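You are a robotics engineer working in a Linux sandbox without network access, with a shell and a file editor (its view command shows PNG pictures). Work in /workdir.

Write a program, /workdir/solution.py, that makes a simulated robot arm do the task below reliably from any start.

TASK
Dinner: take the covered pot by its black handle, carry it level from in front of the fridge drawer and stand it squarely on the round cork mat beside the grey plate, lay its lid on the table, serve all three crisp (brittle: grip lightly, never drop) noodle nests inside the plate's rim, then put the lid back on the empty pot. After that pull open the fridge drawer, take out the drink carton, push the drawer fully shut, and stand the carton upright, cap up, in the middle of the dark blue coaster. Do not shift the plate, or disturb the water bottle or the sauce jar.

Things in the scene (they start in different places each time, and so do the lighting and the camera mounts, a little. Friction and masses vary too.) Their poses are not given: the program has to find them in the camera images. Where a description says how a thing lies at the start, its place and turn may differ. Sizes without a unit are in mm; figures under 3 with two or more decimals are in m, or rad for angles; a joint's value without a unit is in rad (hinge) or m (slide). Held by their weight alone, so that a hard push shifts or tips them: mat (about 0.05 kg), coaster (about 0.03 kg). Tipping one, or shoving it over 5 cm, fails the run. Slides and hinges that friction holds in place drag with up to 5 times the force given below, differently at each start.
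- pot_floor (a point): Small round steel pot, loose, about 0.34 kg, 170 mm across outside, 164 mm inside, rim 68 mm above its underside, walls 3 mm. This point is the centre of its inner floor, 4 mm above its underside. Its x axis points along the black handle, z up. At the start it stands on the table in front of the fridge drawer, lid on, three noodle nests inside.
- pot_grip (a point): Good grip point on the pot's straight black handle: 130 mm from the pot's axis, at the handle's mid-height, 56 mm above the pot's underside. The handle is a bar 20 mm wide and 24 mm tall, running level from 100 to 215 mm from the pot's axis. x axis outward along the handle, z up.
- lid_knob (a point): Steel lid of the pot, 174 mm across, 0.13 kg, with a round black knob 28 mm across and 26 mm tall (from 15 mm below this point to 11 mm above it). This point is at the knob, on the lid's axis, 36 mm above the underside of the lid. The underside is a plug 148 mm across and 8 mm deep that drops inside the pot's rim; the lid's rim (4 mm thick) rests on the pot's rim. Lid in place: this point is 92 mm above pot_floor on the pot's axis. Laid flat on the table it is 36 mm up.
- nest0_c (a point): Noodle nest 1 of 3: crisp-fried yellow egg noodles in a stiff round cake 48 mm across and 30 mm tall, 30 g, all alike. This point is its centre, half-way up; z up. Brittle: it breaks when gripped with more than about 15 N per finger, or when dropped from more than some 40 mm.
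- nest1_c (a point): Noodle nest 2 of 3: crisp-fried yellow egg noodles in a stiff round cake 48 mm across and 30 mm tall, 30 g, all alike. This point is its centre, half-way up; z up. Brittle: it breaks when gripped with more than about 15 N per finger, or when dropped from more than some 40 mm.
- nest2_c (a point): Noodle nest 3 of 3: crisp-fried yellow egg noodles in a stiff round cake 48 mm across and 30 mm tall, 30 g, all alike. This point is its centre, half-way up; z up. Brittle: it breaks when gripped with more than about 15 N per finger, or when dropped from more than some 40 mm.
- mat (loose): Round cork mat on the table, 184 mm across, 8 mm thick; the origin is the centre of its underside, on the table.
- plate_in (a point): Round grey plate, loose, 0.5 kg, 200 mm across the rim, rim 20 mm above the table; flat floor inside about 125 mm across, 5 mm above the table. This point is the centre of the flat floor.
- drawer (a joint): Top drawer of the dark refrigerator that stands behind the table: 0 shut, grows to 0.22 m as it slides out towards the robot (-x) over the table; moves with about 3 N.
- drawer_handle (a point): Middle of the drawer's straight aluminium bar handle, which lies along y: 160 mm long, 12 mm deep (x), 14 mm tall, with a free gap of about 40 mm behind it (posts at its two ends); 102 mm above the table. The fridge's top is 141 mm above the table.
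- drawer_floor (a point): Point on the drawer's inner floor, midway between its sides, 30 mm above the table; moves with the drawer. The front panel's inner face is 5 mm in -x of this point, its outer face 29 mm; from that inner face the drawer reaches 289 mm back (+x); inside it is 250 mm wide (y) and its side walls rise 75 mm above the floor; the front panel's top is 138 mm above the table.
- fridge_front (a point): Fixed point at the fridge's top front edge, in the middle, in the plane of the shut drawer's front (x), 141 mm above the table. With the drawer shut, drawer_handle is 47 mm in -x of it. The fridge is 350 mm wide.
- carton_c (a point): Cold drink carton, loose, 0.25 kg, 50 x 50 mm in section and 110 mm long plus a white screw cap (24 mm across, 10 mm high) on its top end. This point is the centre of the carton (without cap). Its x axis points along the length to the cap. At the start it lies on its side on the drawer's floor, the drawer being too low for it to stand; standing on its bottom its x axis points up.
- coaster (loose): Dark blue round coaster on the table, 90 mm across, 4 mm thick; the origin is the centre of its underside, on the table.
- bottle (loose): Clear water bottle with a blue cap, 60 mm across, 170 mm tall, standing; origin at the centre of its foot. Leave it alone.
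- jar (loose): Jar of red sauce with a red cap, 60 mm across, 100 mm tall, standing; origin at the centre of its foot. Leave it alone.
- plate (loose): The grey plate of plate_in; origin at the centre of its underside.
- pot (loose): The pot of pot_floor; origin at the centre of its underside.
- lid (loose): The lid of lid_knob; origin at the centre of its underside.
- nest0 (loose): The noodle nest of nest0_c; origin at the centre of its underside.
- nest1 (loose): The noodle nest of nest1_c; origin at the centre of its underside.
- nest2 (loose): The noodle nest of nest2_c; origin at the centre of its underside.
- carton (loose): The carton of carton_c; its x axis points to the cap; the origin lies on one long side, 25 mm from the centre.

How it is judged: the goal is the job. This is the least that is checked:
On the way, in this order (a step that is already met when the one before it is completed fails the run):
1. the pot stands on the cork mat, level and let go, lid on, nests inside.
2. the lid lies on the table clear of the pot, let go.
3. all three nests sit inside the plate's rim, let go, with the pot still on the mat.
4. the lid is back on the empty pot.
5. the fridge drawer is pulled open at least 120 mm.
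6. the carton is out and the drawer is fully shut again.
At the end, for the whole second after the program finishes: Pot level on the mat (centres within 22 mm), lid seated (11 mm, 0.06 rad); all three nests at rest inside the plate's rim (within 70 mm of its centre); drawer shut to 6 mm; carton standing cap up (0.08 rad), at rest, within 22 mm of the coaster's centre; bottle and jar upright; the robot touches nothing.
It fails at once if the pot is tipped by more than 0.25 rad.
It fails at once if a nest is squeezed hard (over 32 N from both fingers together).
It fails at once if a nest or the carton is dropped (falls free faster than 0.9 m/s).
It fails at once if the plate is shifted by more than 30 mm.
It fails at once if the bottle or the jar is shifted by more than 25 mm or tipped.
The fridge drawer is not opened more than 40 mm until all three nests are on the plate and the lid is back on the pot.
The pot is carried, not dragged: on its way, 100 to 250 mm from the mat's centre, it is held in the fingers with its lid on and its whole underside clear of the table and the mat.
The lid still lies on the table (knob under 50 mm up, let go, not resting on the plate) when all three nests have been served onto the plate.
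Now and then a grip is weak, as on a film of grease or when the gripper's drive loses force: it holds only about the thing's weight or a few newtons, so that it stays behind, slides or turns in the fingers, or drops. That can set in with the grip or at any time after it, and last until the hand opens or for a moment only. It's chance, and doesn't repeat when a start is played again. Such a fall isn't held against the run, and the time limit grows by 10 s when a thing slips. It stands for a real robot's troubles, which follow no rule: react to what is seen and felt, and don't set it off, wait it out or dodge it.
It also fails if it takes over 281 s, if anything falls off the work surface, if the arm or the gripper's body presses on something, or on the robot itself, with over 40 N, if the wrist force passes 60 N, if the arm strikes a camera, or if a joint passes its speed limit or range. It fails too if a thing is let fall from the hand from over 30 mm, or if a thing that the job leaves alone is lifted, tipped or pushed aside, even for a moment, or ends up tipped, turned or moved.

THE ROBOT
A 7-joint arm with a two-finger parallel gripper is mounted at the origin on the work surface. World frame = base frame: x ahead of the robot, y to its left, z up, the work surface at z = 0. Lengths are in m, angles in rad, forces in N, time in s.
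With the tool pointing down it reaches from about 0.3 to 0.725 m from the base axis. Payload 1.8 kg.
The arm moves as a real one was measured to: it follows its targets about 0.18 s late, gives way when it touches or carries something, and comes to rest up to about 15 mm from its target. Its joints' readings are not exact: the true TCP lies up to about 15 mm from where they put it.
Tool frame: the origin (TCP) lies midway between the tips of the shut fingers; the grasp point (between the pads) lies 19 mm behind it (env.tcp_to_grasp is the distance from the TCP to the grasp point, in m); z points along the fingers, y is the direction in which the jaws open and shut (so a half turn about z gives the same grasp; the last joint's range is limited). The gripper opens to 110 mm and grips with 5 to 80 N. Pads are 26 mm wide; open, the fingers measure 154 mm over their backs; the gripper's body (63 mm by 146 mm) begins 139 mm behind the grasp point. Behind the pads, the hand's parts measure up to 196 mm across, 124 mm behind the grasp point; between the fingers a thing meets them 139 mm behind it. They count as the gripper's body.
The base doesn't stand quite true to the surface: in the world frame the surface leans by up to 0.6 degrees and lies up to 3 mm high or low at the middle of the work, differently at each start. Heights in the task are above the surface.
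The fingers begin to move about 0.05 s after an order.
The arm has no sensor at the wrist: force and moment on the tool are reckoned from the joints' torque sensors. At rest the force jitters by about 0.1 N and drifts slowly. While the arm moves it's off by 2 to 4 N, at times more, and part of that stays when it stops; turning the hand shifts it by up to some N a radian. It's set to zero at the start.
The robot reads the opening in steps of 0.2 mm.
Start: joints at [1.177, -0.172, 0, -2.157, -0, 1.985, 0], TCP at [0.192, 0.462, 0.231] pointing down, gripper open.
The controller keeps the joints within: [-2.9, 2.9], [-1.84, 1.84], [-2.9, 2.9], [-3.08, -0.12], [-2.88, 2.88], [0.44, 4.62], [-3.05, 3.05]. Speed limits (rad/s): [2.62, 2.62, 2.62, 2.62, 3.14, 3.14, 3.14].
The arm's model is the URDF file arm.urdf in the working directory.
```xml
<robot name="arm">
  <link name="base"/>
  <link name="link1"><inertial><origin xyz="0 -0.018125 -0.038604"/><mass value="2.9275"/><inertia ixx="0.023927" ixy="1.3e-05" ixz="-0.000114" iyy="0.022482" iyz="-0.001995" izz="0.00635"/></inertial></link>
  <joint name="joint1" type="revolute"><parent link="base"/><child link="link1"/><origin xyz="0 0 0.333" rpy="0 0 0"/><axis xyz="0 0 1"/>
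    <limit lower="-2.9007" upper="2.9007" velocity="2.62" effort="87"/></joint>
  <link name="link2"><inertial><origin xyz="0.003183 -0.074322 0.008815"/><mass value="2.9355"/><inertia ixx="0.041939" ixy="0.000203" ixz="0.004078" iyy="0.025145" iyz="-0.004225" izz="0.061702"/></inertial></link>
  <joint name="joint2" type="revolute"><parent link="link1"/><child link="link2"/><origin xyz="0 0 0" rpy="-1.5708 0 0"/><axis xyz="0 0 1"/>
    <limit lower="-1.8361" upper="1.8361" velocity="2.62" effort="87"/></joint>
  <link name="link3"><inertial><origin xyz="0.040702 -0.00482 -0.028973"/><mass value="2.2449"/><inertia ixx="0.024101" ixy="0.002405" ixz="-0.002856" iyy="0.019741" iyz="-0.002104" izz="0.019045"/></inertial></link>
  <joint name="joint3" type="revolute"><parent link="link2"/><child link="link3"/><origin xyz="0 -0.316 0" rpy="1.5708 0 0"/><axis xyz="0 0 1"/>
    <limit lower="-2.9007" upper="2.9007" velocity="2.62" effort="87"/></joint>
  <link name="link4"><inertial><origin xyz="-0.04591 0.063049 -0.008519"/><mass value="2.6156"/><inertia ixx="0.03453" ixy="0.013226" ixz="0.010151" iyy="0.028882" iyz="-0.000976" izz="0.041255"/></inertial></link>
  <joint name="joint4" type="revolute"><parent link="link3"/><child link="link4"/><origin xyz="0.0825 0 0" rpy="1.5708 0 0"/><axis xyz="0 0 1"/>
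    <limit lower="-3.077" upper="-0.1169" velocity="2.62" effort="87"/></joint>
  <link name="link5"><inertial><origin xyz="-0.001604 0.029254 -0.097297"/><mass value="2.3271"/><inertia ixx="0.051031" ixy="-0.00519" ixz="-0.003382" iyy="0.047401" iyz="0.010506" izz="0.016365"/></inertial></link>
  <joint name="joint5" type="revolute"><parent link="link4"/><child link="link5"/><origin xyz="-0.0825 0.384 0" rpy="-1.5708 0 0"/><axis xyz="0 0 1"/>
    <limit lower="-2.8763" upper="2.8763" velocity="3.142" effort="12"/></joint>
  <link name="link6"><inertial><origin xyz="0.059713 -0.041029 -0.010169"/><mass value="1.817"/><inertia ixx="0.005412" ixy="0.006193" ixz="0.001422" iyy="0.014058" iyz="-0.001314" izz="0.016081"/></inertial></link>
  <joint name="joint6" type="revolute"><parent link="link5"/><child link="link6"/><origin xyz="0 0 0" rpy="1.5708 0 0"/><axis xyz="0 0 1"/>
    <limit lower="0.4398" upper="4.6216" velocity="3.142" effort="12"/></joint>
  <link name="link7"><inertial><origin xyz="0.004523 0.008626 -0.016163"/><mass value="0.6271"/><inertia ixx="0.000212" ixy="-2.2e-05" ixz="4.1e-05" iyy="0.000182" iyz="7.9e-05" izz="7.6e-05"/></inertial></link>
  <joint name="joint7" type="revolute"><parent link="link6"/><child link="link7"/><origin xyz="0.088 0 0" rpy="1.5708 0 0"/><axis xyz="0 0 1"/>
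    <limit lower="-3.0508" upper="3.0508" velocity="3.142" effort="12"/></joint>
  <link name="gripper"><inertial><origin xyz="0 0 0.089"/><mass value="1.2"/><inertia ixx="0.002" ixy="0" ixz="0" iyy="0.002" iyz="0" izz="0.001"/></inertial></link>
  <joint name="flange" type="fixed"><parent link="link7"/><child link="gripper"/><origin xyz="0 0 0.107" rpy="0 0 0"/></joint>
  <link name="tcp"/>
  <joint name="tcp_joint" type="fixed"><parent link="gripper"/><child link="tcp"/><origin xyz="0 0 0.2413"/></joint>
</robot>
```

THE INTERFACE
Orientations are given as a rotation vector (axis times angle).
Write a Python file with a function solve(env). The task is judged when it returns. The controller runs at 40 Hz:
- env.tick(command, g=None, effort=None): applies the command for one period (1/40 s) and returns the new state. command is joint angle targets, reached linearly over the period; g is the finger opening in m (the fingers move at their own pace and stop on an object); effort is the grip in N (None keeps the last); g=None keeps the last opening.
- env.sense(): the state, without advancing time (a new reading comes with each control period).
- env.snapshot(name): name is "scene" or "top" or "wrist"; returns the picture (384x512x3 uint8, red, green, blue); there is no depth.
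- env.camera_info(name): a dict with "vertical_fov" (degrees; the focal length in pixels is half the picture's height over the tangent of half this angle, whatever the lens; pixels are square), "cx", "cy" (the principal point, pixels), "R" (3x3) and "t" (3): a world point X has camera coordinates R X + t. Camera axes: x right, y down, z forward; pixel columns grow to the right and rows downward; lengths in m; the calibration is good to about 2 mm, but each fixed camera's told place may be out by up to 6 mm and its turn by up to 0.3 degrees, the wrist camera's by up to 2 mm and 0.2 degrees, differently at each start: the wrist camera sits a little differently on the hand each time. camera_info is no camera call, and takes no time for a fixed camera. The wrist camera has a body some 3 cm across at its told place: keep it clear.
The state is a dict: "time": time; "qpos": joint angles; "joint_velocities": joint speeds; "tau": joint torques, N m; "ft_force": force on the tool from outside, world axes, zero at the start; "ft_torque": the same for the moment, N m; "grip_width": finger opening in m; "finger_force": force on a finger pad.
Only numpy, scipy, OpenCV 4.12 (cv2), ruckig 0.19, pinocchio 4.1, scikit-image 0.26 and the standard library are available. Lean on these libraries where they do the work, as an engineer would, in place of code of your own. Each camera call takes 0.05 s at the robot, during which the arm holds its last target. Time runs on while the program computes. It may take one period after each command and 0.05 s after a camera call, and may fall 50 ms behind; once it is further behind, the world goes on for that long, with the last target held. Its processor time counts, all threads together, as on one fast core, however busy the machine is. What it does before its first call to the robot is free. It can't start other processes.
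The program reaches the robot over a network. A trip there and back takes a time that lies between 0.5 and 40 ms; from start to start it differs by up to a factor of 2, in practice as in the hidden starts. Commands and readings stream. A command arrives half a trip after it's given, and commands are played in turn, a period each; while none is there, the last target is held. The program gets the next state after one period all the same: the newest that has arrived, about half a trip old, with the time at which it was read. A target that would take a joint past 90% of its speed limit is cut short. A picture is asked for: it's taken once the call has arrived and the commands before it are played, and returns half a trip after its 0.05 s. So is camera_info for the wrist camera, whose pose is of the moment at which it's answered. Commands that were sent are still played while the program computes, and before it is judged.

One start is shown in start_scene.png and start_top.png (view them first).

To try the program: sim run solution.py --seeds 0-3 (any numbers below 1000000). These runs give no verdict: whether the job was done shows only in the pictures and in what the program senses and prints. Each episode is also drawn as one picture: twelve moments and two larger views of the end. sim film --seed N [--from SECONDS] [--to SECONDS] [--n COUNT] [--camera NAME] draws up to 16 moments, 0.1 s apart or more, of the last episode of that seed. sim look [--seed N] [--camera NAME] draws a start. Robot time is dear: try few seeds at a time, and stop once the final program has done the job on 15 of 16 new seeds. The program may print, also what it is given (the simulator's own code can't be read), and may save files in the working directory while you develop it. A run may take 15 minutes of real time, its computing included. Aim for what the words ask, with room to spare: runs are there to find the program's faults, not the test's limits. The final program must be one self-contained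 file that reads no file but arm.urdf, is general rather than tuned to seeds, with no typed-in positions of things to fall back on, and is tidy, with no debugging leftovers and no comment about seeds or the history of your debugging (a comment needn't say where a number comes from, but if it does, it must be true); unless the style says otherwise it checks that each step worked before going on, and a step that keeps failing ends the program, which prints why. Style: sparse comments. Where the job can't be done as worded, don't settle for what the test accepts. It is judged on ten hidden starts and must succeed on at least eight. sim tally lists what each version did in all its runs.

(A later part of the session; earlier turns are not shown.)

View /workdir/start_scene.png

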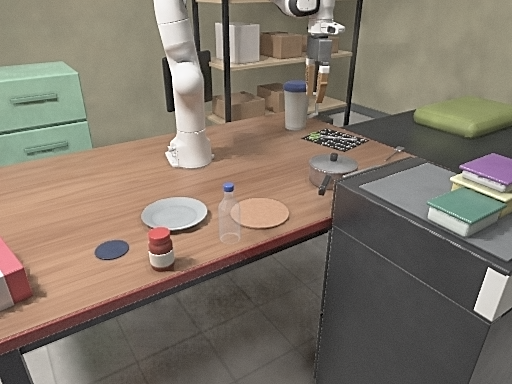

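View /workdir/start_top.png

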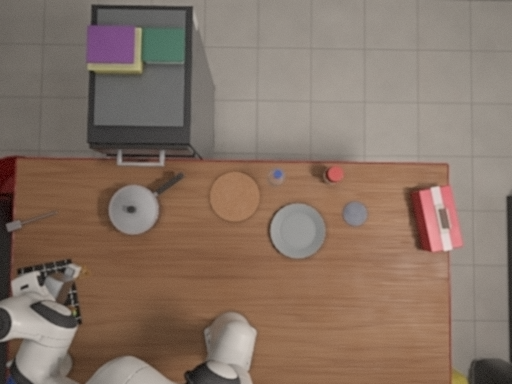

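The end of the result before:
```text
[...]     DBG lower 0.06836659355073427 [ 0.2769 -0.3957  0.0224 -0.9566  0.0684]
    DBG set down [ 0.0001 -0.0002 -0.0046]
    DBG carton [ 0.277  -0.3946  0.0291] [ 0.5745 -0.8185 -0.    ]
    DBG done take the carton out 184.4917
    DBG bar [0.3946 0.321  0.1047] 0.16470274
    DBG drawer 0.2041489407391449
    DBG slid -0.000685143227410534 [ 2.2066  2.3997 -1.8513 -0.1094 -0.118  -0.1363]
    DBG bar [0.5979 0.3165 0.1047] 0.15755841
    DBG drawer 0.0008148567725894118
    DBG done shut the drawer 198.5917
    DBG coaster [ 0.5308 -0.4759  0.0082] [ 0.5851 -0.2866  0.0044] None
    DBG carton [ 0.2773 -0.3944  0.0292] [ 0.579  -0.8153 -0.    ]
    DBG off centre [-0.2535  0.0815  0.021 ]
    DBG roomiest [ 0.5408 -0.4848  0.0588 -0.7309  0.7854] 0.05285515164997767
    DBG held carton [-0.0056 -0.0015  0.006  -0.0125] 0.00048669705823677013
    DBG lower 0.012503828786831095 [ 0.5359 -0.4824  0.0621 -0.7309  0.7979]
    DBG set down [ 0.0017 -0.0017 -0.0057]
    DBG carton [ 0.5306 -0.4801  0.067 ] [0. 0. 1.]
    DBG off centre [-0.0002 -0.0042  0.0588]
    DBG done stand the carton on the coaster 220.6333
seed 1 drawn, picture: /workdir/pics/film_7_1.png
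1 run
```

```bash
cd /workdir; python3 dev/show.py 4a0c50 v "[3,4,5]+list(range(20,56))"
```

View /workdir/m0.png

View /workdir/pics/film_7_1.png

```text
Traceback (most recent call last):
  File "/workdir/dev/show.py", line 7, in <module>
    v=L['views'][i]; im=v['im'][...,::-1].copy(); cv2.putText(im,f"{i} {v['t']:.1f} {' '.join(v['who'][:2])}",(4,378),0,.55,(0,255,255)); ims.append(im)
      ~~~~~~~~~~^^^
IndexError: list index out of range
```

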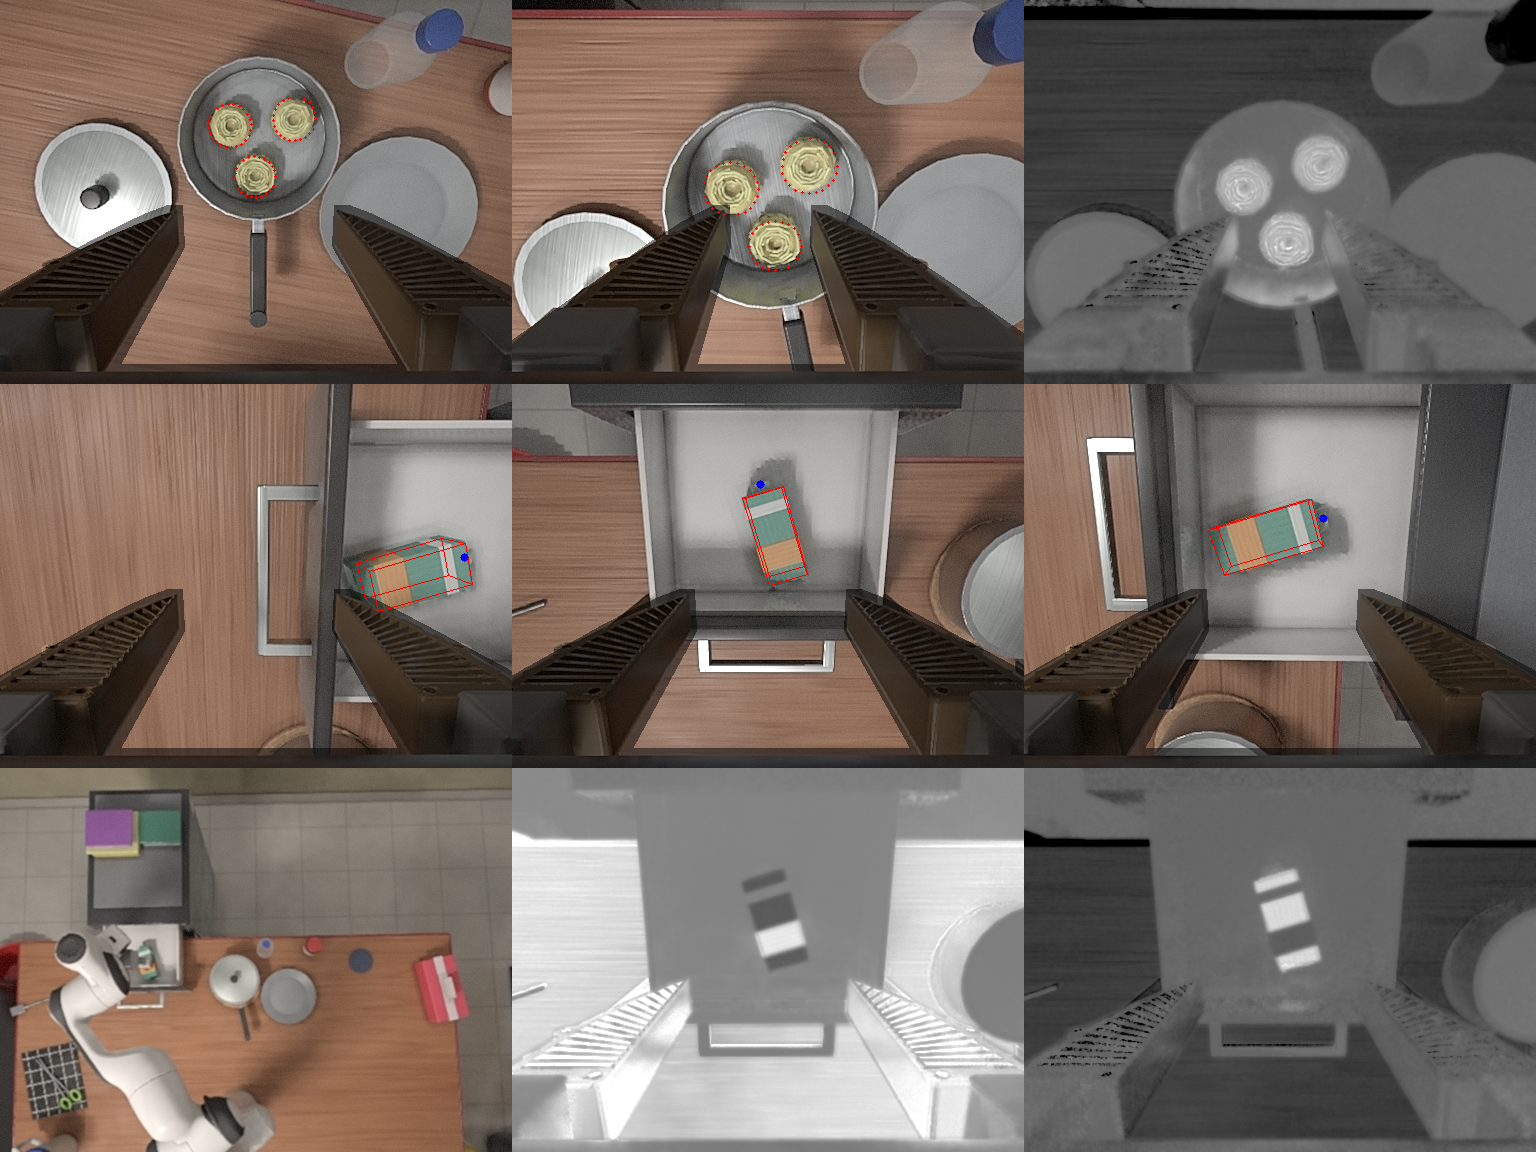

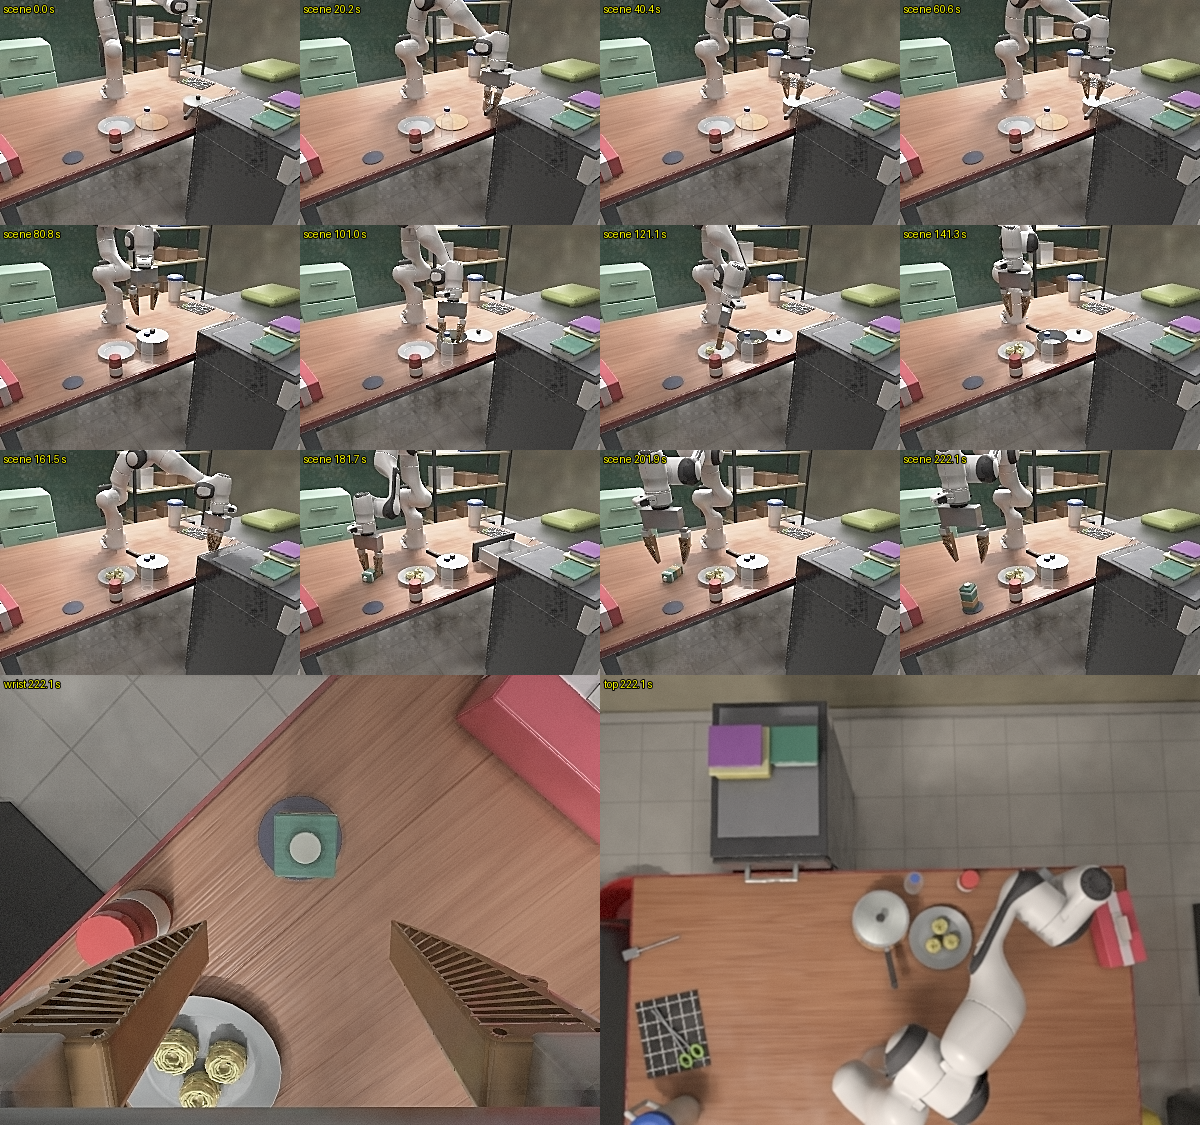

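```bash
cd /workdir; python3 - <<'E'
s=open('dev/b_vision.py').read()
s=s.replace('''def lid_score(''','''def track_circle(view, centres, radius):
    """The level circular edge whose centre is near one of the candidates, or None."""
    spokes = unit(np.linspace(0, 2 * np.pi, 60, endpoint=False))
    inner, outer = (centres[:, None] + spokes * (radius + step) for step in (-0.002, 0.002))
    step = np.abs(view.sample(view.colour, outer) - view.sample(view.colour, inner)) @ [10, 0, 1]
    seen = view.sample(view.clear, inner) * view.sample(view.clear, outer) > 0.99
    score = (np.minimum(step, 1) * seen).sum(1) / (seen.sum(1) + 5)
    centre, share = fit_circle(view, centres[score.argmax()], radius, (0.003, 0.002))
    print("DBG track", round(score.max(), 2), round(share, 2))
    return centre if share > 0.3 and score.max() > 0.5 else None


def lid_score(''')
open('dev/b_vision.py','w').write(s)
s=open('dev/c_job.py').read()
a=s.index("        centre, share = fit_circle(view, tip + R @ expected"); b=s.index("    def carry_pot")
s=s[:a]+'''        near = np.linspace(-0.006, 0.006, 7)
        centre = track_circle(view, tip + (expected + grid(near, near, np.arange(-0.006, 0.031, 0.003))) @ R.T, LID_R)
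        print("DBG held", None if centre is None else R.T @ (centre - tip), self.arm.hand[4])
        return None if centre is None else R.T @ (centre - tip)

'''+s[b:]
s=s.replace("if sag > 0.17:","if not -0.01 < sag < 0.2:")
open('dev/c_job.py','w').write(s)
E
cat > dev/t4.py <<'E'
exec(open('dev/lib.py').read())
for n in ('4a0c50','a904de'):
  L,V=load(n); print(len(V))
  for i,v in enumerate(V):
    if v.d['who'][0].startswith('held_') and 'carton' not in v.d['who'][0]:
        tip,R,w=v.d['hand']; e=np.array([0,0,.011]) if 'move_lid' in v.d['who'] else np.array([.12,0,-.036]); near = np.linspace(-0.006, 0.006, 7); t=time.time()
        c=track_circle(v, tip + (e + grid(near, near, np.arange(-0.006, 0.031, 0.003))) @ R.T, LID_R); print('   ',i,None if c is None else R.T@(c-tip),round(time.time()-t,3))
E
python3 dev/t4.py | paste - - ; python3 dev/show.py 4a0c50 v "list(range(23,53))"
cat > dev/x_exp.py <<'E'

def _run(self):
    arm=self.arm
    self.take_bearings()
    for depth,lean in ((.02,0),(.02,.2),(.03,0),(.03,.2),(.044,0),(.02,-.15),(.012,0)):
        self.pot_on_mat()
        if lean: self.pot=self.pot
        place = self.pot + POT_GRIP * unit(self.heading) + HANDLE_Z * UP
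        g=pose(place,arm.hand[3] + wrap(self.heading + np.pi - arm.hand[3]),lean); g[:3]+=depth*rotation(g)[:,2]
        self.pick("handle", g, 0.046, HANDLE_W, 80, above=0.07, speed=0.08)
        c0=self.held_lid(in_hand(self.lid+LID_RIM*UP,g)); w=arm.width
        arm.move(raised(g,.036),speed=.05,accel=.3)
        c=self.held_lid(c0); print('RES',depth,lean,w,arm.width,arm.state['finger_force'],None if c is None else (c-c0)[2]/.12)
        arm.probe(raised(g,.002),12,.04); self.let_go(.046,.06)
Dinner.run=_run
E
cat dev/a_core.py dev/b_vision.py dev/c_job.py dev/x_exp.py dev/z_log.py | sed 's/name.append(hashlib/name.append("x"+hashlib/' > dev/exp.py; sim run dev/exp.py --seeds 1 | grep -v DBG
```

View /workdir/m0.png

```text
53	DBG track 0.86 0.53
    3 [ 0.1214 -0.0016 -0.0365] 0.015	DBG track 0.86 0.54
    4 [ 0.1218 -0.0023 -0.0301] 0.013	DBG track 0.86 0.55
    5 [ 0.1187 -0.0023 -0.0326] 0.015	DBG track 0.48 0.52
    6 None 0.015	DBG track 0.29 0.44
    7 None 0.018	DBG track 0.86 0.53
    9 [ 0.1215 -0.0017 -0.0369] 0.014	DBG track 0.87 0.54
    10 [ 0.1219 -0.0027 -0.0306] 0.012	DBG track 0.86 0.54
    11 [ 0.119  -0.0027 -0.0322] 0.016	DBG track 0.74 0.54
    12 [ 0.115  -0.0029 -0.0462] 0.013	DBG track 0.86 0.53
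    14 [ 0.1214 -0.0018 -0.0367] 0.014	DBG track 0.87 0.54
    15 [ 0.1217 -0.0028 -0.0305] 0.014	DBG track 0.86 0.54
    16 [ 0.1185 -0.0027 -0.0334] 0.014	DBG track 0.44 0.47
    17 None 0.016	DBG track 0.13 0.41
    18 None 0.015	DBG track 0.86 0.53
    20 [ 0.1215 -0.0016 -0.0367] 0.013	DBG track 0.87 0.55
    21 [ 0.1213 -0.0022 -0.0199] 0.013	DBG track 0.87 0.55
    22 [ 0.1223 -0.0021 -0.0187] 0.015	DBG track 0.86 0.55
    23 [ 0.1225 -0.0022 -0.0192] 0.011	DBG track 0.77 0.55
    24 [ 0.1221 -0.0024 -0.019 ] 0.011	DBG track 0.89 0.68
    26 [-0.0004 -0.0011  0.0106] 0.013	DBG track 0.81 0.66
    40 [-0.0014 -0.0016  0.0105] 0.014	30
DBG track 0.86 0.54	    3 [ 0.1204 -0.0018 -0.0374] 0.014
DBG track 0.86 0.54	    4 [ 0.12   -0.0019 -0.0333] 0.013
DBG track 0.86 0.54	    5 [ 0.1201 -0.0019 -0.0334] 0.014
DBG track 0.86 0.54	    6 [ 0.1201 -0.0019 -0.0334] 0.014
DBG track 0.86 0.54	    7 [ 0.1201 -0.0019 -0.0334] 0.014
DBG track 0.86 0.54	    8 [ 0.1201 -0.0019 -0.0334] 0.013
DBG track 0.73 0.52	    10 [ 0.1203 -0.0018 -0.0476] 0.014
DBG track 0.86 0.53	    11 [ 0.1206 -0.0018 -0.0386] 0.014
DBG track 0.87 0.54	    12 [ 0.1202 -0.0018 -0.0308] 0.013
DBG track 0.87 0.56	    13 [ 0.1201 -0.0018 -0.0199] 0.013
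DBG track 0.87 0.57	    14 [ 0.1202 -0.0018 -0.0086] 0.013
DBG track 0.87 0.57	    15 [ 0.1202 -0.0018 -0.0086] 0.016
DBG track 0.44 0.38	    17 None 0.016
DBG track 0.49 0.42	    18 None 0.013
DBG track 0.58 0.42	    19 [ 0.1177 -0.0059 -0.0437] 0.016
DBG track 0.57 0.48	    20 [ 0.1179 -0.0054 -0.0447] 0.016
DBG track 0.57 0.42	    21 [ 0.1181 -0.0048 -0.0458] 0.015
DBG track 0.57 0.51	    22 [ 0.1179 -0.0059 -0.0437] 0.017
DBG track 0.87 0.55	    24 [ 0.1204 -0.0018 -0.0317] 0.013
DBG track 0.86 0.55	    25 [ 0.1201 -0.0018 -0.0276] 0.013
DBG track 0.86 0.55	    26 [ 0.1201 -0.0018 -0.025 ] 0.013
DBG track 0.86 0.55	    27 [ 0.1201 -0.0018 -0.0248] 0.013
DBG track 0.86 0.55	    28 [ 0.1201 -0.0017 -0.0249] 0.012
DBG track 0.86 0.55	    29 [ 0.1202 -0.0018 -0.025 ] 0.013
seed 1: ran (77.97 s, 0.48 s of it while the program computed)
  peaks (forces smoothed over 0.04 s; joint_speed as a share of its limit): {'wrist_N': 6.18, 'joint_speed': 0.55}
  printed:
    LOG x4a0c50
    RES 0.02 0 0.01744 0.01744 79.99626602686476 0.048266645643193766
    RES 0.02 0.2 0.01744 0.01744 79.9978707396076 0.04251082036592666
    RES 0.03 0 0.01744 0.01744 79.99796840973431 0.05140955293981113
    RES 0.03 0.2 0.01744 0.01744 79.99882433563471 0.041199328342637405
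    RES 0.044 0 0.017222 0.017222 79.96797702267088 0.011076198108770502
    RES 0.02 -0.15 0.01744 0.01744 79.99355185747845 0.04580538832147918
    RES 0.012 0 0.01744 0.01744 79.99512121758016 0.04421106307780683
seed 1 drawn, picture: /workdir/pics/film_8_1.png
1 run
```

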